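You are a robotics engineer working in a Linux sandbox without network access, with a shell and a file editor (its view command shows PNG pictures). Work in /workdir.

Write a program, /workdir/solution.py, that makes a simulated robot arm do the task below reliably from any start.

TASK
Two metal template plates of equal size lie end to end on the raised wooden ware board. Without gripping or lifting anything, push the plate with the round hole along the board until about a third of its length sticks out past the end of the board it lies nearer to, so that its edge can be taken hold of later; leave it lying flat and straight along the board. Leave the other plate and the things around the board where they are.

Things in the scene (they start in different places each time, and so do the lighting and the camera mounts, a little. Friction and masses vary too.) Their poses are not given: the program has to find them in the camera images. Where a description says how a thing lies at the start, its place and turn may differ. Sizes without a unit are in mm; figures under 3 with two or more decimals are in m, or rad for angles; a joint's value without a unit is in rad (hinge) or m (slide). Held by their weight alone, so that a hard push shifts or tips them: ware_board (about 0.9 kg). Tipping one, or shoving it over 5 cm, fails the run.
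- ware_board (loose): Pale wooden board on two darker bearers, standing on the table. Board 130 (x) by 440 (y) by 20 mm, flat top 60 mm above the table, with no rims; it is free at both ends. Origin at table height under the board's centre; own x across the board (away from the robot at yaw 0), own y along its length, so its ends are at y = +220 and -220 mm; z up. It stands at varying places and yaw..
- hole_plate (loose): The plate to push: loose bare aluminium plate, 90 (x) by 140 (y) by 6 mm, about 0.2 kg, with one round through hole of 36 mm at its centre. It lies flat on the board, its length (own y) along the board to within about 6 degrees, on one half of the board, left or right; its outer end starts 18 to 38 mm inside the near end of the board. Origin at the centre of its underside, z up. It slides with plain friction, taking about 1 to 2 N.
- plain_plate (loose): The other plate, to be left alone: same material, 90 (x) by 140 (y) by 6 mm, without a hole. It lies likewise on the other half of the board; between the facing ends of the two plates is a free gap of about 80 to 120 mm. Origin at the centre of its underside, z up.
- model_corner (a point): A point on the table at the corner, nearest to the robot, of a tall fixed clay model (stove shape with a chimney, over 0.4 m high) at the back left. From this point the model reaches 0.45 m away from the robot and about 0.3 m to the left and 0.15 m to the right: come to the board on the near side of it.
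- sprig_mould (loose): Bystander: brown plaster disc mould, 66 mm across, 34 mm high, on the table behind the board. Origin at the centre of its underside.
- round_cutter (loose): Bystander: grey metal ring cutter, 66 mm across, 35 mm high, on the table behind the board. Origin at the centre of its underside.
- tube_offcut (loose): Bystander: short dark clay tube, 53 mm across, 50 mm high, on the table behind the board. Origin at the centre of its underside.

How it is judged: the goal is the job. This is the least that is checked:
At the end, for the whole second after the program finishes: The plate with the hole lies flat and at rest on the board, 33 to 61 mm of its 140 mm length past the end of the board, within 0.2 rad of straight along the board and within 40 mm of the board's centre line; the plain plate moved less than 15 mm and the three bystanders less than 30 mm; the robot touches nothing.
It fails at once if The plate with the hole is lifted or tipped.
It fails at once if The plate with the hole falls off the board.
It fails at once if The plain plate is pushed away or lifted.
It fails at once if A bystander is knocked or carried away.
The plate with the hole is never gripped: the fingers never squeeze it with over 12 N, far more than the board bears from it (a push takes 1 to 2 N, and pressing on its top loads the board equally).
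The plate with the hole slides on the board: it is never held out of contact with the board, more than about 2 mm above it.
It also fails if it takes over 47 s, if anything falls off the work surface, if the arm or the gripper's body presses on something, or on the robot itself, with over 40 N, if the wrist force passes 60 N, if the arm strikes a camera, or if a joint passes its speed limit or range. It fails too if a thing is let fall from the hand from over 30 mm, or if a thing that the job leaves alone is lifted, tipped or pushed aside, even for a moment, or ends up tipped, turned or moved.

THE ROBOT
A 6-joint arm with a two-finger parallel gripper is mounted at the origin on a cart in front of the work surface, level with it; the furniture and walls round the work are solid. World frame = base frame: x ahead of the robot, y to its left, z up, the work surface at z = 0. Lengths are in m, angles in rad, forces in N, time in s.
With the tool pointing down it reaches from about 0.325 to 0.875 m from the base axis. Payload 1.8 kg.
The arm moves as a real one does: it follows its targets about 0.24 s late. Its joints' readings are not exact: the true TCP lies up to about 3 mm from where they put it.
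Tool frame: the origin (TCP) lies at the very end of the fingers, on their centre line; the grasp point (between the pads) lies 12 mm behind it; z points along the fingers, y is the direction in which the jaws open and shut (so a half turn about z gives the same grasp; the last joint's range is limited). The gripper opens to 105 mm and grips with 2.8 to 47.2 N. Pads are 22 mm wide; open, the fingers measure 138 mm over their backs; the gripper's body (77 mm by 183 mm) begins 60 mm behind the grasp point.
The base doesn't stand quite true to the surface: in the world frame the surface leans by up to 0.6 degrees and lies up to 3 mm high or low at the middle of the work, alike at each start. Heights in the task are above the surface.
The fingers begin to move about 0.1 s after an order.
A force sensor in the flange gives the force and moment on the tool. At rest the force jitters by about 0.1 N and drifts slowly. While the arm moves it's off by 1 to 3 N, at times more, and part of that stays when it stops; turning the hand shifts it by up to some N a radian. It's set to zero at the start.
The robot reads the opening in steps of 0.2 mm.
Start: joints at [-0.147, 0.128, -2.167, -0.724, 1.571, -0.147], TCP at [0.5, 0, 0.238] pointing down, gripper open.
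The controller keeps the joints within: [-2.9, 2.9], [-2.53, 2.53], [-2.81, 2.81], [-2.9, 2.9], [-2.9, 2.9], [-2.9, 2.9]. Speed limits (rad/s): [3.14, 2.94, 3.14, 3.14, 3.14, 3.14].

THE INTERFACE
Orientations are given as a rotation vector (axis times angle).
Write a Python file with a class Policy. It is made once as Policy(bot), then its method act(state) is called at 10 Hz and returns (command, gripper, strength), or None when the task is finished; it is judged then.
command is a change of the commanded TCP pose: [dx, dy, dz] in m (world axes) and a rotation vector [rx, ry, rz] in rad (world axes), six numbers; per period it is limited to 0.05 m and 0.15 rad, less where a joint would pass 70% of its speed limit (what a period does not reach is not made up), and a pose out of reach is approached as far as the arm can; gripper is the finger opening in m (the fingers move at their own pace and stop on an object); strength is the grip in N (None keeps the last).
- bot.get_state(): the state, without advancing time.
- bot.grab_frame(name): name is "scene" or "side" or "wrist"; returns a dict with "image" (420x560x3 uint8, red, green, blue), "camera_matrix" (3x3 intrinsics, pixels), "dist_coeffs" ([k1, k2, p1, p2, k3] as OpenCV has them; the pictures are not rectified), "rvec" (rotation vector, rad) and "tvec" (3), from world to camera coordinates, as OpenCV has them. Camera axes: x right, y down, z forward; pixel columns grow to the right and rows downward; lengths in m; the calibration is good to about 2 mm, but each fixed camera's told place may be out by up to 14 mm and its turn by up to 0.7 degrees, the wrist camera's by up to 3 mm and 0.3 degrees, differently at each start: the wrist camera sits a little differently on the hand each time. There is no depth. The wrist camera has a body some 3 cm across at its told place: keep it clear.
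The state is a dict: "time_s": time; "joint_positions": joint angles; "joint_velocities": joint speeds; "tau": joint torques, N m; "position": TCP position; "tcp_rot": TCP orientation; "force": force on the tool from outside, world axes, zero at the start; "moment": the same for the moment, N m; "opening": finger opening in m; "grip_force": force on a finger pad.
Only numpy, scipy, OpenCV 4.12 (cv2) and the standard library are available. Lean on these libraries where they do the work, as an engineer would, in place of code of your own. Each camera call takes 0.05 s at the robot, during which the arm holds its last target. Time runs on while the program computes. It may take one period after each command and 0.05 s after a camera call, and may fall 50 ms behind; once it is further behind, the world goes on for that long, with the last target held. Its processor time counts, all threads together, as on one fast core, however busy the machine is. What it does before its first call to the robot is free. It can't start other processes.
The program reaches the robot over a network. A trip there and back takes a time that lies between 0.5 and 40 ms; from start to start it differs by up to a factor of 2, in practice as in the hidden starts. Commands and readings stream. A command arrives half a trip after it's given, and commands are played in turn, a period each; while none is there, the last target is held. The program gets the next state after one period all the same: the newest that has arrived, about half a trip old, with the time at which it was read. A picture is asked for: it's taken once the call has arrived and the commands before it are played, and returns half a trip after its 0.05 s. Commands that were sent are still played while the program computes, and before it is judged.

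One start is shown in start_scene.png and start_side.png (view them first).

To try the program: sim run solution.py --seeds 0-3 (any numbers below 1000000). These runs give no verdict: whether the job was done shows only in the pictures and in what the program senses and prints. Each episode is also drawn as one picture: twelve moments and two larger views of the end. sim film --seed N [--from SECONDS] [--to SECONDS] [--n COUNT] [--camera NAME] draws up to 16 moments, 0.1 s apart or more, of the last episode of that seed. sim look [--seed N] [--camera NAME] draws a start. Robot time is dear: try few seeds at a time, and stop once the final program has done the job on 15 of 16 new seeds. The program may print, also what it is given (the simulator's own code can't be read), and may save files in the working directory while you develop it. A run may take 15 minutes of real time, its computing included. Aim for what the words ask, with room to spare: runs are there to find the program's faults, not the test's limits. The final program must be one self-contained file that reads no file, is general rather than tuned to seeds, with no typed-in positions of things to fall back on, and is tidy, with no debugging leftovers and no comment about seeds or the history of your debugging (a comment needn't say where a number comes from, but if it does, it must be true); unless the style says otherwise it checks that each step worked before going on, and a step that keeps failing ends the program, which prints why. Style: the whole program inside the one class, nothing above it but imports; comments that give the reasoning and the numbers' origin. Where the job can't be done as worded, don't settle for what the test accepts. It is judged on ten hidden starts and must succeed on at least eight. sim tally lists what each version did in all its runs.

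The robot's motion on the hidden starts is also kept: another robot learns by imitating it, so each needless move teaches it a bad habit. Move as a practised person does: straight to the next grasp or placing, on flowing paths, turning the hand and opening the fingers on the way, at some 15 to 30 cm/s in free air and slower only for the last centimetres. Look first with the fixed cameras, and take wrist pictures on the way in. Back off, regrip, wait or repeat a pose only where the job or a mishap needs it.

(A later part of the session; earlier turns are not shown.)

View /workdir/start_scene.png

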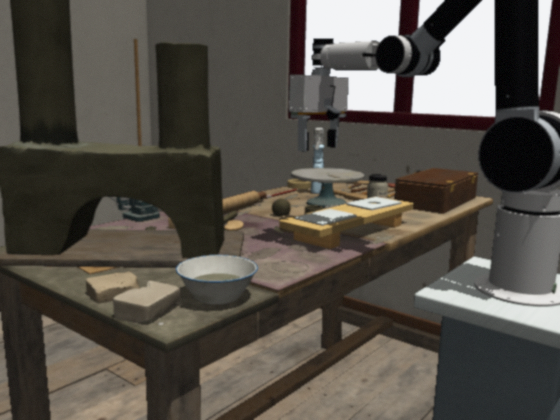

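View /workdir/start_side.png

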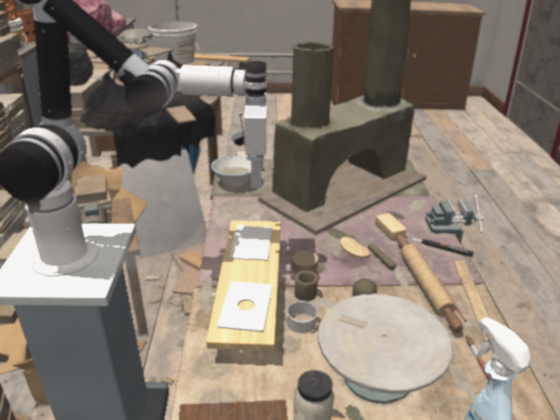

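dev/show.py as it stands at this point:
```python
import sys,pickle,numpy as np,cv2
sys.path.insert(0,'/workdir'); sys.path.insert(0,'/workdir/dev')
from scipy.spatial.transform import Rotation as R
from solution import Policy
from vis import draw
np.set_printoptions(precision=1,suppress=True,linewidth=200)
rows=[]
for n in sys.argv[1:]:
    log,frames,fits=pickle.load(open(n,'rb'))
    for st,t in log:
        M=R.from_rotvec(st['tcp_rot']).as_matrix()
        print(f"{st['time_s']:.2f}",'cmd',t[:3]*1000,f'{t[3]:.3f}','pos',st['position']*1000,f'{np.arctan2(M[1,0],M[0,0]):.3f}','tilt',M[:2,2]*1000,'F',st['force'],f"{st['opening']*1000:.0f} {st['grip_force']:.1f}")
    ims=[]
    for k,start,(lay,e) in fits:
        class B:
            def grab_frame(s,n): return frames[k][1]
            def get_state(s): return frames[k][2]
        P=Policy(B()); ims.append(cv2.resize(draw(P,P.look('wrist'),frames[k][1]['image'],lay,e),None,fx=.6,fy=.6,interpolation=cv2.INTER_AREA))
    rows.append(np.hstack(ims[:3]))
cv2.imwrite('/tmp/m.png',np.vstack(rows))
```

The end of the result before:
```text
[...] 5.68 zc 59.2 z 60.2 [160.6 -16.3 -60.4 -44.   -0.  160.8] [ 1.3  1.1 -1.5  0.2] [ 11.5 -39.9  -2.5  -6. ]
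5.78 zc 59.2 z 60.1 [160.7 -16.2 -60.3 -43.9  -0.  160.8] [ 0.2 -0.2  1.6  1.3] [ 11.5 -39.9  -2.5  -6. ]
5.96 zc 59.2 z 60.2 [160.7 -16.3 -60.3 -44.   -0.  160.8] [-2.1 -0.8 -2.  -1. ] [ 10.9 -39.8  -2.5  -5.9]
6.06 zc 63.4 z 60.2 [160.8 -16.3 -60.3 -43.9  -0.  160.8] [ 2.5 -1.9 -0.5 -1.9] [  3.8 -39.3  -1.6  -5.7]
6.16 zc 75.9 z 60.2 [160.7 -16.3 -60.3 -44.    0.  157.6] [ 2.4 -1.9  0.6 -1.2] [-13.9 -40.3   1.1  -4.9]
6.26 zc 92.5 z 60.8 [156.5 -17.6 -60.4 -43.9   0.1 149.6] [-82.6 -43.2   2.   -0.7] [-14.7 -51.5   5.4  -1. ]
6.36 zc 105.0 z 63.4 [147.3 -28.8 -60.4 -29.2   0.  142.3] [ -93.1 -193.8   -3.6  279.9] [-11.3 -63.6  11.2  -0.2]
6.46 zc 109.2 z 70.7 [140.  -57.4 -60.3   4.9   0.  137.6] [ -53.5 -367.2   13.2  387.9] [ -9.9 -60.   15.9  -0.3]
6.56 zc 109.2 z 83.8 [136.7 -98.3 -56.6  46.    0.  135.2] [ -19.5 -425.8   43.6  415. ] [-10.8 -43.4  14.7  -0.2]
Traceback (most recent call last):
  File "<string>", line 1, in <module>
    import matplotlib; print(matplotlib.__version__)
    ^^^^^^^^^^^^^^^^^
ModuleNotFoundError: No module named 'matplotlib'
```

```bash
cd /workdir; cat > dev/fk.py <<'E'
import glob,pickle,numpy as np
from scipy.optimize import least_squares
from scipy.spatial.transform import Rotation as R
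np.set_printoptions(precision=5,suppress=True,linewidth=200)
S=[st for n in sorted(glob.glob('data/run_*.pkl')) for st,t in pickle.load(open(n,'rb'))[0]]
Q=np.array([s['joint_positions'] for s in S]); P=np.array([s['position'] for s in S])
def fk(p,q):
    h,a2,a3,a4,d,off,o2,o3=p
    t2=q[:,1]+o2; t3=q[:,1]-q[:,2]+o3; t4=q[:,1]-q[:,2]+q[:,3]
    r=a2*np.sin(t2)+a3*np.sin(t3)+a4*np.sin(t4)+d*np.cos(t4)
    z=h+a2*np.cos(t2)+a3*np.cos(t3)+a4*np.cos(t4)-d*np.sin(t4)
    c,s=np.cos(q[:,0]),np.sin(q[:,0])
    return np.column_stack([r*c-off*s,r*s+off*c,z])
f=least_squares(lambda p:(fk(np.append(p,[0,0]),Q)-P).ravel(),[.3,.4,.2,.2,.3,.07]); print(f.x,np.abs(f.fun).max(),f.fun.std())
f=least_squares(lambda p:(fk(p,Q)-P).ravel(),[.3,.4,.2,.2,.3,.07,0,0]); print(f.x,np.abs(f.fun).max(),f.fun.std())
E
python3 dev/fk.py
```

```text
[0.27699 0.39367 0.32117 0.20375 0.21618 0.07311] 6.771977384423256e-05 1.500413965254427e-05
[ 0.27699  0.39367  0.32117  0.20375  0.21618  0.07311 -0.      -0.     ] 6.771947373035436e-05 1.5004139391852538e-05
```

```bash
cd /workdir; cat > dev/servo.py <<'E'
import glob,pickle,numpy as np
from scipy.optimize import least_squares
np.set_printoptions(precision=3,suppress=True,linewidth=200)
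h,a2,a3,a4,d,off=0.27699,0.39367,0.32117,0.20375,0.21618,0.07311
def fk(q):
    t2=q[...,1]; t3=t2-q[...,2]; t4=t3+q[...,3]
    r=a2*np.sin(t2)+a3*np.sin(t3)+a4*np.sin(t4)+d*np.cos(t4)
    z=h+a2*np.cos(t2)+a3*np.cos(t3)+a4*np.cos(t4)-d*np.sin(t4)
    c,s=np.cos(q[...,0]),np.sin(q[...,0])
    return np.stack([r*c-off*s,r*s+off*c,z],-1)
def ik(p,pitch=0):
    r=np.sqrt(p[0]**2+p[1]**2-off**2); q1=np.arctan2(p[1],p[0])-np.arctan2(off,r)
    t4=np.pi/2+pitch
    u=r-a4*np.sin(t4)-d*np.cos(t4); w=p[2]-h-a4*np.cos(t4)+d*np.sin(t4)
    e=np.arccos((u*u+w*w-a2*a2-a3*a3)/(2*a2*a3))
    q2=np.arctan2(u,w)-np.arctan2(a3*np.sin(e),a2+a3*np.cos(e))
    return np.array([q1,q2,-e,t4-q2-e])
if __name__=='__main__':
  for n in sorted(glob.glob('data/run_*.pkl')):
    log=pickle.load(open(n,'rb'))[0]
    o=np.array([.5,0,.2385])-log[0][0]['position']
    qc=np.array([ik(t[:3]+o) for s,t in log]); q=np.array([s['joint_positions'][:4] for s,t in log]); T=np.array([s['time_s'] for s,t in log])
    tau=np.array([s['tau'][:4] for s,t in log]);v=np.array([s['joint_velocities'][:4] for s,t in log])
    for k in range(len(T)): print(f'{T[k]:.2f}',' | '.join(f'{(qc[k,j]-qc[27,j])*1e3:7.1f} {(q[k,j]-qc[27,j])*1e3:7.1f} {v[k,j]*1e3:5.0f} {tau[k,j]:6.1f}' for j in (1,2,3)))
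E
python3 dev/servo.py
```

```text
0.00  -551.6  -554.4    -1  -25.8 |    60.9    62.1     2   19.1 |   612.6   618.7     1   -3.3
0.29  -540.5  -554.5    -0  -27.6 |    54.7    62.1    -2   20.8 |   595.2   618.7    -1   -3.4
0.39  -521.2  -554.4    -2  -20.5 |    45.1    62.1    -1   19.6 |   566.3   618.7    -0   -4.8
0.49  -493.4  -554.5    -2    2.8 |    32.4    62.1     0   14.4 |   525.8   615.6  -104   -6.5
0.59  -456.3  -550.3    94   12.9 |    17.3    62.1    -2    4.8 |   473.7   600.7  -191   -6.4
0.69  -412.9  -535.7   194   11.9 |     3.2    58.5   -88    2.0 |   416.1   576.3  -293   -6.4
0.79  -366.9  -511.8   281   11.3 |    -7.4    47.6  -122    2.7 |   359.5   541.9  -401   -6.6
0.89  -319.6  -479.8   353   10.3 |   -16.3    34.8  -132    2.5 |   303.3   497.5  -483   -6.6
1.06  -269.8  -416.5   344   -8.2 |   -20.2    15.2   -94    2.8 |   249.7   418.5  -398   -6.6
1.16  -218.8  -383.8   333    6.7 |   -20.4     6.8   -78    2.0 |   198.3   377.0  -447   -6.6
1.26  -166.8  -346.9   409   10.5 |   -17.1    -0.0   -59    1.6 |   149.7   330.3  -483   -6.6
1.36  -119.1  -302.6   472    6.6 |    -9.6    -4.8   -35    1.5 |   109.5   281.2  -498   -6.6
1.46   -82.1  -253.9   501    2.8 |    -2.1    -6.7    -2    1.3 |    80.0   231.5  -491   -6.6
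1.56   -56.9  -204.0   494   -2.1 |     0.3    -6.6     2    5.5 |    57.2   184.3  -447   -6.4
1.66   -42.3  -156.8   443   -8.5 |    -0.1    -6.5     1   12.7 |    42.2   143.0  -375   -6.4
1.76   -37.4  -116.5   360  -13.5 |    -0.2    -6.4    13   17.3 |    37.2   109.1  -299   -6.5
1.86   -34.3   -85.7   257  -16.1 |    -0.2    -3.4    26   15.2 |    34.1    82.3  -231   -6.3
1.96   -31.2   -64.9   166  -14.1 |    -0.3    -1.7     8   15.1 |    30.9    62.7  -168   -6.2
2.06   -28.1   -51.5   106  -12.4 |    -0.3    -0.9     5   14.9 |    27.8    49.3  -104   -6.1
2.16   -25.0   -42.8    69  -10.6 |    -0.3    -0.5     4   14.7 |    24.7    40.9   -71   -6.1
2.26   -21.9   -36.8    52   -9.4 |    -0.3    -0.4    -2   14.6 |    21.6    35.1   -46   -6.1
2.36   -18.7   -32.0    41   -8.9 |    -0.3    -0.3    -1   14.6 |    18.5    30.7   -40   -6.1
2.46   -15.6   -27.9    39   -8.7 |    -0.3    -0.3     1   14.6 |    15.4    26.9   -39   -6.1
2.56   -12.5   -24.2    38   -8.7 |    -0.2    -0.2     0   14.5 |    12.3    23.5   -35   -6.1
2.66    -9.4   -20.7    31   -8.6 |    -0.2    -0.3     1   14.4 |     9.2    20.2   -34   -6.1
2.76    -6.3   -17.4    33   -8.6 |    -0.1    -0.3    -1   14.4 |     6.1    17.0   -31   -6.1
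2.86    -3.1   -14.2    30   -8.6 |    -0.1    -0.2    -0   14.3 |     3.1    13.9   -29   -6.1
2.96     0.0   -11.0    30   -8.6 |     0.0    -0.2     2   14.3 |     0.0    10.8   -42   -6.1
3.06   -22.1    -8.6    22   -4.9 |    -0.3    -0.1     3   14.4 |    21.8     5.5   -48   -4.9
3.16   -22.1    -6.6    15   -6.2 |    -0.3    -0.1     1   14.4 |    21.8     0.8   -34   -3.8
3.26   -21.9    -6.3    -2  -29.0 |     0.3    -0.1     1   14.3 |    22.3     0.2     1   -1.5
3.36   -21.4    -6.6   -13  -40.2 |     2.3    -0.1     6   14.3 |    23.6     0.7    38    0.6
3.46   -20.4    -8.7   -29  -43.6 |     5.5     0.9     7   12.6 |    25.9     6.5    75    0.2
3.56   -19.0   -12.4   -41  -42.1 |    10.3     0.9     1   14.1 |    29.3    14.6    67   -0.8
3.66   -17.3   -16.0   -30  -40.0 |    16.1     1.2    24   15.6 |    33.4    19.2    40   -0.7
3.76   -15.5   -18.1   -10  -39.5 |    22.1     4.7    39   14.7 |    37.6    22.8    38   -0.6
3.86   -13.6   -18.3     2  -38.7 |    28.5     8.8    37   15.0 |    42.1    26.8    46   -0.7
3.96   -11.7   -18.2    -0  -34.1 |    35.1    13.7    53   15.4 |    46.8    31.2    42   -0.8
4.06    -9.6   -18.2    -0  -27.2 |    42.0    19.4    60   15.4 |    51.7    35.3    45   -0.8
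4.16    -7.5   -18.2    -1  -17.8 |    49.3    25.5    65   15.4 |    56.7    39.8    43   -0.7
4.26    -5.2   -18.2    -1   -5.7 |    56.8    32.2    68   15.2 |    62.0    44.2    49   -0.6
4.36    -2.9   -16.3    35   -5.8 |    64.5    39.0    67   15.2 |    67.4    48.9    53   -0.6
4.46    -0.4   -12.1    37   -7.3 |    72.6    46.3    84   14.1 |    73.0    52.6    23    0.6
4.56     1.8    -9.1    25   -6.2 |    79.9    54.6    77   13.3 |    78.1    56.6    53    0.8
4.66     3.5    -6.9    23   -5.4 |    85.2    62.1    77   13.6 |    81.8    62.1    54    0.7
4.76     4.5    -4.6    23   -5.7 |    88.5    69.8    77   13.6 |    84.0    67.4    52    0.6
4.86     4.8    -2.4    19   -6.1 |    89.6    76.9    65   13.4 |    84.8    72.2    46    0.7
4.96     4.8    -0.7    13   -6.3 |    89.6    82.7    50   13.2 |    84.8    76.1    34    0.7
5.06     4.8     0.6    12   -6.4 |    89.6    86.8    34   13.2 |    84.8    78.9    22    0.7
5.16     4.8     1.3     5   -6.3 |    89.6    89.2    17   13.2 |    84.8    80.5    11    0.6
5.26     4.8     1.7     1   -6.2 |    89.6    90.3     7   13.3 |    84.8    81.4     8    0.7
5.36     4.8     1.8    -1   -6.1 |    89.6    90.9     4   13.4 |    84.8    81.9     1    0.6
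5.46     4.8     1.8    -2   -6.1 |    89.6    91.1    -2   13.4 |    84.8    82.0     1    0.7
5.56     4.8     1.9    -0   -6.1 |    89.6    91.2     1   13.4 |    84.8    82.1    -3    0.6
5.66     4.8     1.9    -0   -6.1 |    89.6    91.3     1   13.4 |    84.8    82.2     2    0.7
5.76     3.8     1.9    -3   -6.0 |    85.9    91.3     2   13.4 |    82.1    82.1    -0    0.6
5.92     1.7     1.8    -0   -6.2 |    78.7    91.3     1   13.2 |    77.0    82.2    -0    0.6
6.03   -11.8     1.9    -1   -8.1 |    73.5    91.3    -0   10.6 |    85.3    82.2     1    0.1
6.12   -48.4     1.9     3  -14.8 |    72.8    91.4     3    4.5 |   121.2    82.2     3   -1.0
6.22   -95.6     1.9    -1  -43.5 |    76.6    91.3    -1   -2.4 |   172.2    82.2     2   -0.0
6.33  -130.3    -4.3  -150  -70.3 |    81.1    88.3   -76   -1.7 |   211.4    92.4   222   -0.2
6.42  -141.7   -30.8  -362  -63.3 |    82.9    81.9   -33    1.3 |   224.6   119.9   316   -0.5
6.53  -141.7   -69.9  -388  -40.9 |    82.9    81.4     1    3.3 |   224.6   153.6   348   -0.3
0.00  -538.9  -541.9    -0  -25.8 |    85.7    85.9    -1   19.1 |   624.6   630.1    -3   -3.3
0.30  -527.3  -542.0     0  -27.9 |    81.9    86.0    -0   21.0 |   609.2   630.1     1   -3.3
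0.40  -508.5  -542.0     1  -21.4 |    74.9    85.9    -1   20.6 |   583.3   630.1    -1   -4.5
0.50  -482.8  -542.0    -1    0.8 |    64.1    85.9     3   17.7 |   546.8   629.0   -65   -6.7
0.60  -449.4  -538.4    87   12.1 |    50.2    86.0    -1   11.3 |   499.6   616.4  -164   -6.3
0.70  -411.0  -524.9   180   10.2 |    36.2    86.0   -10    1.7 |   447.2   595.6  -261   -6.4
0.80  -370.9  -503.1   251    9.6 |    24.2    79.1  -103    2.5 |   395.1   564.9  -345   -6.5
0.90  -329.1  -474.6   316    8.4 |    14.5    67.6  -120    2.6 |   343.5   525.5  -429   -6.6
1.08  -286.1  -413.3   290  -10.6 |     6.7    46.6   -90    3.1 |   292.8   447.5  -330   -6.5
1.18  -241.9  -386.9   268    5.6 |     1.1    38.6   -78    2.0 |   243.0   412.2  -388   -6.6
1.28  -196.8  -356.5   343    9.7 |    -2.3    30.7   -80    1.5 |   194.4   370.9  -436   -6.6
1.38  -150.9  -318.9   404    5.9 |    -3.5    23.2   -69    1.4 |   147.3   325.6  -466   -6.6
1.48  -108.9  -276.9   429    3.0 |    -2.1    16.9   -54    1.2 |   106.8   278.4  -479   -6.6
1.58   -76.1  -233.1   444    1.3 |     0.1    12.5   -36    0.8 |    76.2   230.5  -477   -6.6
1.68   -53.2  -188.8   438   -2.4 |     0.5    10.1   -13    0.5 |    53.7   184.5  -443   -6.5
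1.78   -39.6  -146.6   398   -7.7 |     0.1     9.7    -1    0.2 |    39.7   143.1  -385   -6.5
1.88   -35.0  -110.3   325  -11.9 |     0.0     9.7    -0    0.7 |    35.1   108.5  -310   -6.4
1.98   -31.9   -81.9   243  -14.5 |    -0.0     9.7     1    0.7 |    31.8    81.3  -232   -6.3
2.08   -28.7   -62.5   153  -13.8 |    -0.1     9.7    -3   -0.9 |    28.6    62.3  -158   -6.4
2.18   -25.5   -50.0   104  -10.8 |    -0.1     8.2   -36   -1.8 |    25.4    48.3  -107   -6.1
2.28   -22.3   -41.2    75  -10.0 |    -0.1     4.7   -26   -1.2 |    22.2    39.7   -72   -6.2
2.38   -19.1   -34.7    57   -9.3 |    -0.1     2.7   -16   -1.5 |    19.0    33.6   -53   -6.2
2.48   -16.0   -29.8    48   -8.7 |    -0.1     1.6    -9   -1.6 |    15.8    28.9   -44   -6.1
2.58   -12.8   -25.6    37   -8.4 |    -0.1     0.9    -4   -1.6 |    12.6    24.9   -36   -6.1
2.68    -9.6   -21.8    39   -8.3 |    -0.1     0.4    -0   -1.7 |     9.5    21.3   -38   -6.1
2.78    -6.4   -18.2    37   -8.3 |    -0.1     0.2    -0   -1.8 |     6.3    18.0   -34   -6.1
2.88    -3.2   -14.9    34   -8.3 |    -0.0     0.1    -3   -1.8 |     3.1    14.6   -30   -6.1
2.98     0.0   -11.5    33   -8.3 |     0.0    -0.0    -3   -1.9 |     0.0    11.4   -33   -6.1
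3.08     3.2    -8.3    32   -8.2 |     0.1    -0.0     0   -1.9 |    -3.1     8.2   -32   -6.1
3.18   -17.9    -5.2    29   -7.0 |    -0.1    -0.0     6   -1.9 |    17.8     4.2   -64   -5.4
3.28   -17.9    -3.0    19   -6.6 |    -0.1     0.0     1   -1.9 |    17.8    -1.0   -42   -4.3
3.38   -18.1    -2.5     1  -26.7 |    -1.0     0.1    -1   -2.0 |    17.1    -2.0    -0   -2.3
3.48   -18.6    -2.6    -4  -40.2 |    -3.6     0.0    -2   -2.0 |    15.0    -1.9     8    0.4
3.58   -19.4    -4.3   -28  -43.6 |    -7.7     0.1    -5   -2.7 |    11.7     1.9    65    0.2
3.68   -20.5    -8.3   -44  -42.6 |   -13.3    -0.7   -27   -2.3 |     7.1     8.9    42   -0.8
3.78   -21.6   -12.8   -44  -40.4 |   -19.5    -3.4   -27   -2.1 |     2.1    10.7     0   -0.7
3.88   -22.6   -16.4   -30  -39.8 |   -25.3    -6.6   -40   -2.4 |    -2.7    10.6     4   -1.4
3.98   -23.6   -18.7   -20  -40.4 |   -30.8   -11.2   -50   -2.3 |    -7.2    10.7    -0   -3.3
4.08   -24.5   -20.3   -14  -40.6 |   -36.0   -16.4   -51   -2.4 |   -11.5    10.6    -1   -6.2
4.18   -25.2   -21.6   -12  -40.9 |   -40.9   -22.1   -56   -2.2 |   -15.6     5.4   -73   -6.1
4.28   -25.9   -22.7   -13  -40.8 |   -45.4   -27.5   -56   -2.3 |   -19.5    -1.2   -59   -6.1
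4.38   -26.5   -23.7    -9  -40.7 |   -49.6   -32.8   -52   -2.3 |   -23.1    -6.8   -50   -6.2
4.48   -27.0   -24.6    -7  -40.6 |   -53.5   -37.8   -49   -2.3 |   -26.5   -11.7   -49   -6.1
4.58   -27.4   -25.4    -8  -40.5 |   -56.7   -42.5   -44   -2.3 |   -29.3   -16.2   -44   -6.1
4.68   -27.7   -26.1    -7  -40.3 |   -58.8   -46.8   -40   -2.4 |   -31.1   -20.3   -41   -6.1
4.78   -27.8   -26.7    -6  -40.1 |   -60.0   -50.8   -38   -2.5 |   -32.2   -24.1   -33   -6.0
4.88   -27.8   -27.2    -2  -39.8 |   -60.3   -54.2   -29   -2.5 |   -32.5   -27.1   -26   -6.0
4.98   -27.8   -27.5    -2  -39.8 |   -60.3   -56.7   -22   -2.5 |   -32.5   -29.3   -18   -6.0
5.08   -27.8   -27.7     0  -39.9 |   -60.3   -58.5   -13   -2.4 |   -32.5   -30.9   -11   -6.0
5.18   -27.8   -27.8    -0  -39.9 |   -60.3   -59.4    -6   -2.4 |   -32.5   -31.7    -7   -6.0
5.28   -27.8   -27.8     3  -39.9 |   -60.3   -59.9    -4   -2.5 |   -32.5   -32.2    -3   -5.9
5.38   -27.8   -27.7    -2  -39.9 |   -60.3   -60.1     0   -2.5 |   -32.5   -32.4     1   -6.0
5.48   -27.8   -27.8     1  -39.8 |   -60.3   -60.2     2   -2.5 |   -32.5   -32.5    -1   -5.9
5.58   -27.8   -27.8     1  -39.8 |   -60.3   -60.3    -1   -2.5 |   -32.5   -32.5    -3   -6.0
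5.68   -27.8   -27.9     1  -39.9 |   -60.3   -60.4    -2   -2.5 |   -32.5   -32.6     0   -6.0
5.78   -27.6   -27.8    -0  -39.9 |   -59.0   -60.3     2   -2.5 |   -31.5   -32.5     1   -6.0
5.96   -27.0   -27.8    -1  -39.8 |   -56.3   -60.3    -2   -2.5 |   -29.3   -32.5    -1   -5.9
6.06   -40.6   -27.8    -2  -39.3 |   -54.0   -60.3    -0   -1.6 |   -13.4   -32.5    -2   -5.7
6.16   -82.2   -27.8    -2  -40.3 |   -51.9   -60.3     1    1.1 |    30.2   -32.6    -1   -4.9
6.26  -137.0   -29.1   -43  -51.5 |   -47.6   -60.4     2    5.4 |    89.4   -32.5    -1   -1.0
6.36  -177.2   -40.3  -194  -63.6 |   -42.5   -60.4    -4   11.2 |   134.8   -17.8   280   -0.2
6.46  -190.5   -68.9  -367  -60.0 |   -40.4   -60.3    13   15.9 |   150.1    16.3   388   -0.3
6.56  -190.5  -109.8  -426  -43.4 |   -40.4   -56.6    44   14.7 |   150.1    57.4   415   -0.2
```

```bash
cd /workdir; cat > dev/model.py <<'E'
import glob,pickle,sys,numpy as np
sys.path.insert(0,'/workdir/dev')
from servo import *
DT=0.005
FC=np.array([11.3,15.8,8.2,2.7]); M=np.array([3,3.5,1.2,.15])
def jz(q): return np.array([(fk(q+np.eye(4)[j]*1e-5)[2]-fk(q)[2])/1e-5 for j in range(4)])
class Arm:
    def __init__(s,p,q0,floor=-1,fc=FC):
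        s.delay,s.T=p[:2]; s.kp=np.r_[p[2],p[2:5]]*fc*100; s.ki=s.kp*p[5]; s.kd=s.kp*p[6]; s.lim=fc*p[7]; s.ff=p[8]; s.fc=fc
        s.q=q0.copy(); s.v=0*q0; s.ref=q0.copy(); s.I=0*q0; s.floor=floor; s.F=0; s.tau=0*q0; s.J=jz(np.array([0,.66,-2.24,-1.33]))
    def step(s,c):
        rv=(c-s.ref)/s.T; s.ref=s.ref+rv*DT; e=s.ref-s.q
        s.I=np.clip(s.I+s.ki*e*DT,-s.lim,s.lim)
        pen=s.floor-fk(s.q)[2]; s.F=max(pen,0)*4e4
        u=s.kp*e+s.I+s.kd*rv*s.ff+s.J*s.F+M*s.v/DT
        s.v=np.sign(u)*np.maximum(np.abs(u)-s.fc,0)/(M/DT+s.kd)
        s.tau=s.kp*e+s.I+s.kd*(rv*s.ff-s.v)
        s.q=s.q+s.v*DT
def replay(p,log,floor):
    o=np.array([.5,0,.2385])-log[0][0]['position']
    qc=np.array([ik(t[:3]+o) for s,t in log]); T=np.array([s['time_s'] for s,t in log]); q=np.array([s['joint_positions'][:4] for s,t in log])
    qi=ik(np.array([.5,0,.2385])); kt=[0];kq=[qi];prev=qi
    for k in range(len(T)-1):
        kt+=[T[k+1]-.1+p[0]+1e-4,T[k+1]+p[0]]; kq+=[prev,qc[k]]; prev=qc[k]
    kt=np.maximum.accumulate(kt); kq=np.array(kq); ts=np.arange(0,T[-1]+DT,DT)
    C=np.stack([np.interp(ts,kt,kq[:,j]) for j in range(4)],1)
    a=Arm(p,q[0],floor); a.ref=qi.copy(); Q=[];F=[]
    for c in C: a.step(c); Q.append(a.q); F.append(a.F)
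    Q=np.array(Q); return T,q,np.stack([np.interp(T,ts,Q[:,j]) for j in range(4)],1),np.interp(T,ts,F)
if __name__=='__main__':
    logs=[pickle.load(open(n,'rb'))[0] for n in sorted(glob.glob('data/run_*.pkl'))[:2]]
    fl=[.0568,.0576]; tm=[4.4,5.8]
    def res(p):
        r=[]
        for l,f,t in zip(logs,fl,tm):
            T,q,Q,F=replay(p,l,f); w=np.where(T<1.7,.15,1)*(T<t); r.append(((Q-q)*w[:,None]).ravel()*1e3)
        return np.concatenate(r)
    p0=np.array([.1,.12,1.5,1.5,1.5,4,.03,1.1,0.5])
    f=least_squares(res,p0,diff_step=1e-2,x_scale=p0,loss='soft_l1',max_nfev=30); print(f.x.round(4).tolist(),f.fun.std())
    for l,ff in zip(logs,fl):
        T,q,Q,F=replay(f.x,l,ff)
        for k in range(14,52,1): print(f'{T[k]:.2f}',(Q[k]-q[k])*1e3,f'{fk(q[k])[2]*1e3:.1f} {fk(Q[k])[2]*1e3:.1f} F {F[k]:.1f}')
E
time python3 dev/model.py
```

```text
[0.0791, 0.1902, 1.5316, 12.0685, 1.1041, 3.9011, 0.0699, 1.428, 0.6806] 1.3326119033327304
1.66 [-2.103 -1.323 -5.035  3.967] 104.2 102.5 F 0.0
1.76 [-1.805 -2.609 -0.703  3.126] 90.2 90.7 F 0.0
1.86 [-1.843 -2.725 -0.54   2.039] 80.4 81.3 F 0.0
1.96 [-2.133 -1.844 -0.458  1.509] 74.1 74.6 F 0.0
2.06 [-1.682 -1.201 -0.255  1.509] 70.0 70.2 F 0.0
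2.16 [-1.123 -0.494 -0.197  1.001] 67.3 67.3 F 0.0
2.26 [-0.553 -0.039 -0.01   0.642] 65.3 65.2 F 0.0
2.36 [-0.336  0.046 -0.073  0.43 ] 63.7 63.6 F 0.0
2.46 [-0.156  0.078 -0.034  0.274] 62.4 62.3 F 0.0
2.56 [-0.064 -0.033 -0.046  0.258] 61.1 61.1 F 0.0
2.66 [ 0.01  -0.159  0.015  0.237] 59.9 60.0 F 0.0
2.76 [-0.033 -0.188  0.007  0.25 ] 58.9 58.9 F 0.0
2.86 [ 0.004 -0.261 -0.004  0.285] 57.8 57.9 F 0.0
2.96 [-0.071 -0.288 -0.025  0.276] 56.8 56.9 F 0.0
3.06 [-0.053 -0.126  0.074  0.384] 56.6 56.7 F 5.7
3.16 [-0.074  0.086  0.185  0.   ] 56.5 56.5 F 10.4
3.26 [-0.086 -0.066  0.186  0.19 ] 56.5 56.6 F 9.8
3.36 [-0.071  0.195  0.21  -0.259] 56.6 56.6 F 8.9
3.46 [-0.476 -0.446 -0.8    0.092] 56.7 56.7 F 2.7
3.56 [-0.49  -0.473 -0.462  0.959] 57.1 57.0 F 0.0
3.66 [-0.147  0.077  0.805  1.611] 58.1 58.0 F 0.0
3.76 [0.043 0.526 0.088 1.629] 59.5 58.9 F 0.0
3.86 [ 0.141  0.439 -0.04   1.03 ] 59.9 59.4 F 0.0
3.96 [ 0.369  0.387 -0.138  0.384] 60.4 60.0 F 0.0
4.06 [ 0.64   0.43  -0.573  0.21 ] 61.2 60.8 F 0.0
4.16 [ 0.881  0.422 -0.904  0.014] 62.1 61.6 F 0.0
4.26 [ 1.029  0.391 -1.389  0.131] 63.1 62.5 F 0.0
4.36 [ 1.134 -1.409 -1.584  0.109] 63.1 63.4 F 0.0
4.46 [ 0.907 -2.671 -2.     1.391] 62.3 62.8 F 0.0
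4.56 [ 0.423 -1.232 -3.001  2.488] 62.2 61.5 F 0.0
4.66 [ 0.241  0.542 -3.056  2.3  ] 62.1 60.5 F 0.0
4.76 [ 0.386  1.6   -3.198  2.248] 62.1 59.8 F 0.0
4.86 [ 0.482  2.076 -3.429  2.312] 62.1 59.4 F 0.0
4.96 [ 0.654  2.348 -3.468  2.383] 62.1 59.2 F 0.0
5.06 [ 0.802  2.509 -3.415  2.38 ] 62.1 59.2 F 0.0
5.16 [ 0.832  2.555 -3.124  2.483] 62.0 59.2 F 0.0
5.26 [ 0.772  2.665 -2.67   2.446] 62.0 59.2 F 0.0
5.36 [ 0.582  2.762 -2.31   2.485] 62.0 59.3 F 0.0
1.68 [-6.029  4.9   -9.419 -0.715] 118.8 113.3 F 0.0
1.78 [-5.875  3.162 -9.707 -0.191] 105.3 100.6 F 0.0
1.88 [-5.513  1.658 -9.736 -0.112] 93.5 89.6 F 0.0
1.98 [-5.185  0.928 -9.761 -0.422] 84.3 81.0 F 0.0
2.08 [-4.984  1.035 -9.756 -1.078] 78.0 74.8 F 0.0
2.18 [-4.129  1.438 -8.302 -0.114] 74.0 70.8 F 0.0
2.28 [-2.665  1.23  -4.73  -0.218] 70.1 68.2 F 0.0
2.38 [-1.46   0.9   -2.778 -0.208] 67.5 66.2 F 0.0
2.48 [-0.681  0.664 -1.635 -0.182] 65.5 64.8 F 0.0
2.58 [-0.281  0.492 -0.969 -0.184] 64.0 63.5 F 0.0
2.68 [-0.083  0.296 -0.516 -0.142] 62.6 62.3 F 0.0
2.78 [-0.051  0.143 -0.299 -0.13 ] 61.4 61.3 F 0.0
2.88 [ 0.009  0.093 -0.183 -0.05 ] 60.3 60.2 F 0.0
2.98 [-0.051  0.006 -0.067 -0.041] 59.2 59.2 F 0.0
3.08 [-0.026  0.032 -0.072 -0.015] 58.2 58.2 F 0.0
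3.18 [-0.073 -0.122 -0.029 -0.277] 57.4 57.5 F 3.9
3.28 [-0.032 -0.089 -0.123 -0.325] 57.3 57.4 F 8.3
3.38 [-0.111 -0.424 -0.205  0.216] 57.3 57.4 F 7.5
3.48 [-0.062 -0.326 -0.093  0.084] 57.3 57.4 F 7.4
3.58 [ 0.01  -0.723 -0.321  0.664] 57.4 57.6 F 0.6
3.68 [ 0.016 -1.042 -0.536 -0.055] 57.8 58.2 F 0.0
3.78 [-0.035 -0.559  0.02   0.36 ] 59.1 59.3 F 0.0
3.88 [-0.562  0.007 -0.178  0.483] 60.0 59.9 F 0.0
3.98 [ 0.026  0.197 -0.073  0.441] 60.0 59.8 F 0.0
4.08 [0.318 0.104 0.145 0.477] 59.4 59.3 F 0.0
4.18 [-0.021 -0.012  0.586  5.323] 59.5 58.6 F 0.0
4.28 [-0.28  -0.007  0.688  6.223] 60.0 58.9 F 0.0
4.38 [-0.443 -0.012  0.834  4.316] 60.2 59.5 F 0.0
4.48 [-0.342 -0.01   0.875  2.499] 60.3 60.0 F 0.0
4.58 [-0.263 -0.005  0.848  1.333] 60.3 60.3 F 0.0
4.68 [-0.246  0.05   0.784  0.715] 60.4 60.4 F 0.0
4.78 [-0.364  0.053  0.817  0.537] 60.4 60.4 F 0.0
4.88 [-0.529  0.117  0.743  0.436] 60.4 60.4 F 0.0
4.98 [-0.833  0.069  0.685  0.292] 60.3 60.4 F 0.0
5.08 [-0.968  0.115  0.668  0.3  ] 60.2 60.3 F 0.0
5.18 [-0.98   0.047  0.407  0.156] 60.2 60.2 F 0.0
5.28 [-0.698  0.036  0.213  0.146] 60.2 60.2 F 0.0
5.38 [-0.428 -0.08   0.044  0.086] 60.1 60.2 F 0.0

real	0m27.478s
user	0m27.943s
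sys	0m0.080s
```

```bash
cd /workdir; cat > dev/refit.py <<'E'
import sys; sys.path.insert(0,'/workdir/dev')
from model import *
logs=[pickle.load(open(n,'rb'))[0] for n in sorted(glob.glob('data/run_*.pkl'))[:2]]
fl=[.0568,.0576]; tm=[4.4,5.8]
def res(p):
    r=[]
    for l,f,t in zip(logs,fl,tm):
        T,q,Q,F=replay(p,l,f); w=np.where(T<1.7,.1,1)*(T<t); r.append(((Q-q)*w[:,None])[:,1:].ravel()*1e3)
    return np.concatenate(r)
p0=np.array([.08,.19,1.5,float(sys.argv[1]),1.2,4,.07,1.4,0.7])
f=least_squares(res,p0,diff_step=2e-2,x_scale=p0,max_nfev=40,bounds=([0,.05,.3,.3,.3,1,.005,1,0],[.3,.4,3,2,3,15,.3,3,1.2])); print(f.x.round(4).tolist(),f.fun.std())
for l,ff,t in zip(logs,fl,tm):
    T,q,Q,F=replay(f.x,l,ff); m=(T>1.7)&(T<t); print(((fk(Q)-fk(q))[m,2]*1e3).round(1))
E
for k in 0.5 0.8 1.2; do OMP_NUM_THREADS=1 python3 dev/refit.py $k > /tmp/r$k & done; wait; cat /tmp/r0.5 /tmp/r0.8 /tmp/r1.2
```

```text
[0.0512, 0.217, 1.3388, 2.0, 1.0814, 4.3932, 0.0376, 2.0485, 0.1199] 1.4229769951665534
[-1.1  0.1  0.   0.2  0.2  0.1  0.   0.   0.   0.1  0.1  0.1  0.1  0.1  0.1  0.1  0.  -0.  -0.1 -0.3 -0.8 -0.6 -0.3 -0.4 -0.4 -0.5  0.5]
[-5.1 -4.1 -3.5 -3.3 -2.9 -1.6 -1.  -0.6 -0.4 -0.2 -0.1 -0.1 -0.  -0.   0.2  0.1  0.1  0.1  0.1  0.3  0.3 -0.4 -0.6 -0.6 -1.1 -0.7 -0.4 -0.2 -0.1 -0.1 -0.1 -0.1 -0.1 -0.1 -0.  -0.   0.   0.   0.
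 -0.   0. ]
[0.0224, 0.1568, 0.8398, 2.0, 0.9777, 5.5323, 0.1015, 1.0181, 0.0] 1.3852005188351146
[-1.2 -0.3 -0.4 -0.5 -0.5 -0.4 -0.3 -0.2 -0.1  0.   0.1  0.1  0.1  0.   0.1  0.2  0.1 -0.2 -0.3 -0.4 -0.3  0.1  0.2  0.2  0.1  0.   1. ]
[-5.4 -4.6 -4.1 -3.9 -3.7 -2.4 -1.5 -1.  -0.6 -0.4 -0.2 -0.1 -0.  -0.1  0.1  0.2  0.2  0.2 -0.  -0.2 -0.4  0.   0.1  0.1 -0.2  0.1  0.4  0.4  0.3  0.2  0.2  0.1  0.1  0.1  0.1  0.1  0.1  0.1  0.1
  0.   0.1]
[0.0516, 0.2167, 1.3381, 2.0, 1.0807, 4.3907, 0.0371, 2.0334, 0.1149] 1.4230394888850786
[-1.1  0.1  0.   0.2  0.2  0.1  0.   0.   0.   0.1  0.1  0.1  0.1  0.1  0.1  0.1  0.  -0.  -0.1 -0.3 -0.8 -0.6 -0.3 -0.4 -0.4 -0.5  0.5]
[-5.1 -4.1 -3.5 -3.3 -2.9 -1.6 -1.  -0.6 -0.4 -0.2 -0.1 -0.1 -0.  -0.   0.2  0.1  0.1  0.1  0.1  0.3  0.3 -0.4 -0.6 -0.6 -1.1 -0.7 -0.4 -0.2 -0.1 -0.1 -0.1 -0.1 -0.1 -0.1 -0.  -0.   0.   0.   0.
 -0.   0. ]
```

```bash
cd /workdir; cat > dev/opt.py <<'E'
import sys; sys.path.insert(0,'/workdir/dev')
from model import *
from scipy.optimize import differential_evolution
PS=np.array([[0.0512,0.217,1.3388,1.2,1.0814,4.3932,0.0376,2.0485,0.1199],[0.0224,0.1568,0.8398,0.9,0.9777,5.5323,0.1015,1.0181,0.0],[0.0791,0.1902,1.5316,1.5,1.1041,3.9011,0.0699,1.428,0.6806]])
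rng=np.random.default_rng(0); N=240
bx=rng.uniform(.44,.54,N); by=rng.uniform(-.15,-.03,N); yaw=rng.uniform(-.21,.21,N); side=rng.choice([-1,1],N); st=rng.uniform(.112,.132,N)
D=side[:,None]*np.stack([-np.sin(yaw),np.cos(yaw)],1); s3=rng.choice([-1,1],N); P=PS[np.arange(N)%3]; ph=rng.uniform(0,.001,N)
fcs=FC*rng.uniform(.85,1.15,(N,4))
def ikv(p): return ik(p.T).T
def prof(steps,a,b):
    k=np.arange(steps)+.5; s=np.minimum(1,np.minimum(k/a,(steps-k)/b)); return np.cumsum(s)/s.sum()
def sim(G,decay,play,speed=.07,hold=2,ride=(.0028,.0018),standoff=.012,ramp=4,feel=.001):
    dt=.01; floor=.057
    kp=P[:,[2,2,3,4]]*FC*100; ki=kp*P[:,5:6]; kd=kp*P[:,6:7]; lim=np.maximum(FC*P[:,7:8],fcs*1.02); J=jz(np.array([0,.66,-2.24,-1.33]))
    s0=st-.07-.011-standoff-.002; xy=np.stack([bx,by],1)+D*s0[:,None]
    # creep, then the rise begins a fixed number of periods after contact
    zs=[floor+ph-.0012-feel*3.3+feel*k for k in range(10,-1,-1)]
    path=[np.column_stack([xy,z]) for z in zs]
    travel=.1157-s0; n=int(.09/speed/.1)+ramp
    path+=[np.column_stack([xy,np.full(N,floor+ride[0])])]*hold
    for s in prof(n,ramp,4): path.append(np.column_stack([xy+D*(s*travel)[:,None],np.full(N,floor+ride[0]+s*(ride[1]-ride[0]))]))
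    path+=[path[-1]]*6
    qd=np.array([ikv(p) for p in path]); dirn=np.column_stack([side,np.ones(N),s3,-np.ones(N)]).astype(float); I=dirn*fcs; kick=0*dirn; qc=[qd[0]]
    for k in range(1,len(qd)):
        new=np.clip(dirn+(qd[k]-qd[k-1])/play,-1,1); kick=decay*kick+np.r_[0,G]*(new-dirn); dirn=new; qc.append(qd[k]+kick)
    qc=np.array(qc); q=qd[0].copy(); ref=q.copy(); v=0*q; Z=[];S=[];Fs=[]; idx=np.arange(N)
    for i in range(len(qc)*10):
        u=np.clip((i*dt-P[:,0])/.1,0,len(qc)-1.001); k=u.astype(int); f=(u-k)[:,None]; c=qc[k,idx]*(1-f)+qc[k+1,idx]*f
        rv=(c-ref)/P[:,1:2]; ref=ref+rv*dt; e=ref-q; I=np.clip(I+ki*e*dt,-lim,lim); p=fk(q); F=np.maximum(floor-p[:,2],0)*2e4
        w=kp*e+I+kd*rv*P[:,8:9]+J*F[:,None]+M*v/dt; v=np.sign(w)*np.maximum(abs(w)-fcs,0)/(M/dt+kd); q=q+v*dt
        Z.append(p[:,2]-floor); S.append(((p[:,:2]-xy)*D).sum(1)); Fs.append(F)
    Z,S,Fs=map(np.array,(Z,S,Fs)); m=S>standoff-.003
    return np.where(m,Z,-1).max(0)*1e3,np.where(m,Z,1).min(0)*1e3,Fs.max(0),np.where(S>.003,Fs,0).max(0),Z,S
def rep(name,*a,**k):
    hi,lo,F,F2,_,_=sim(*a,**k); print(name,'hi',np.percentile(hi,[50,95,100]),'lo',np.percentile(lo,[50,5,0]),'F',F.max().round(1),F2.max().round(1))
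if __name__=='__main__':
    for sp in (.07,.05,.03): rep(f'none {sp}',[0,0,0],0,1e-3,speed=sp)
    for sp,hold in ((.07,2),(.05,2),(.05,3)):
        def cost(x):
            hi,lo,*_=sim(x[:3]*1e-3,x[3],x[4]*1e-3,speed=sp,hold=hold); return np.percentile(hi,98)-np.percentile(lo,2)+.3*(hi.mean()-lo.mean())
        r=differential_evolution(cost,[(0,12)]*3+[(0,.95),(.05,3)],popsize=6,maxiter=15,seed=0,polish=False); x=r.x
        rep(f'{sp} {hold} {x}',x[:3]*1e-3,x[3],x[4]*1e-3,speed=sp,hold=hold)
E
time OMP_NUM_THREADS=1 python3 dev/opt.py
```

```text
none 0.07 hi [5.182 6.755 7.43 ] lo [ 0.858 -0.226 -0.438] F 20.7 13.8
none 0.05 hi [4.944 6.488 7.031] lo [ 1.134 -0.102 -0.327] F 20.7 11.7
none 0.03 hi [4.53  5.943 6.324] lo [ 1.449  0.41  -0.1  ] F 20.7 7.7
0.07 2 [11.987 10.658 10.573  0.295  1.979] hi [3.058 4.403 5.216] lo [ 1.477  0.708 -0.364] F 16.1 7.3
0.05 2 [11.852  7.387 11.53   0.273  2.871] hi [3.242 4.37  4.973] lo [ 1.468  0.585 -0.244] F 16.9 4.9
0.05 3 [11.186 11.903 11.089  0.35   0.676] hi [3.04  4.316 5.031] lo [ 1.726  0.973 -0.055] F 17.2 1.1

real	1m55.739s
user	1m54.037s
sys	0m1.633s
```

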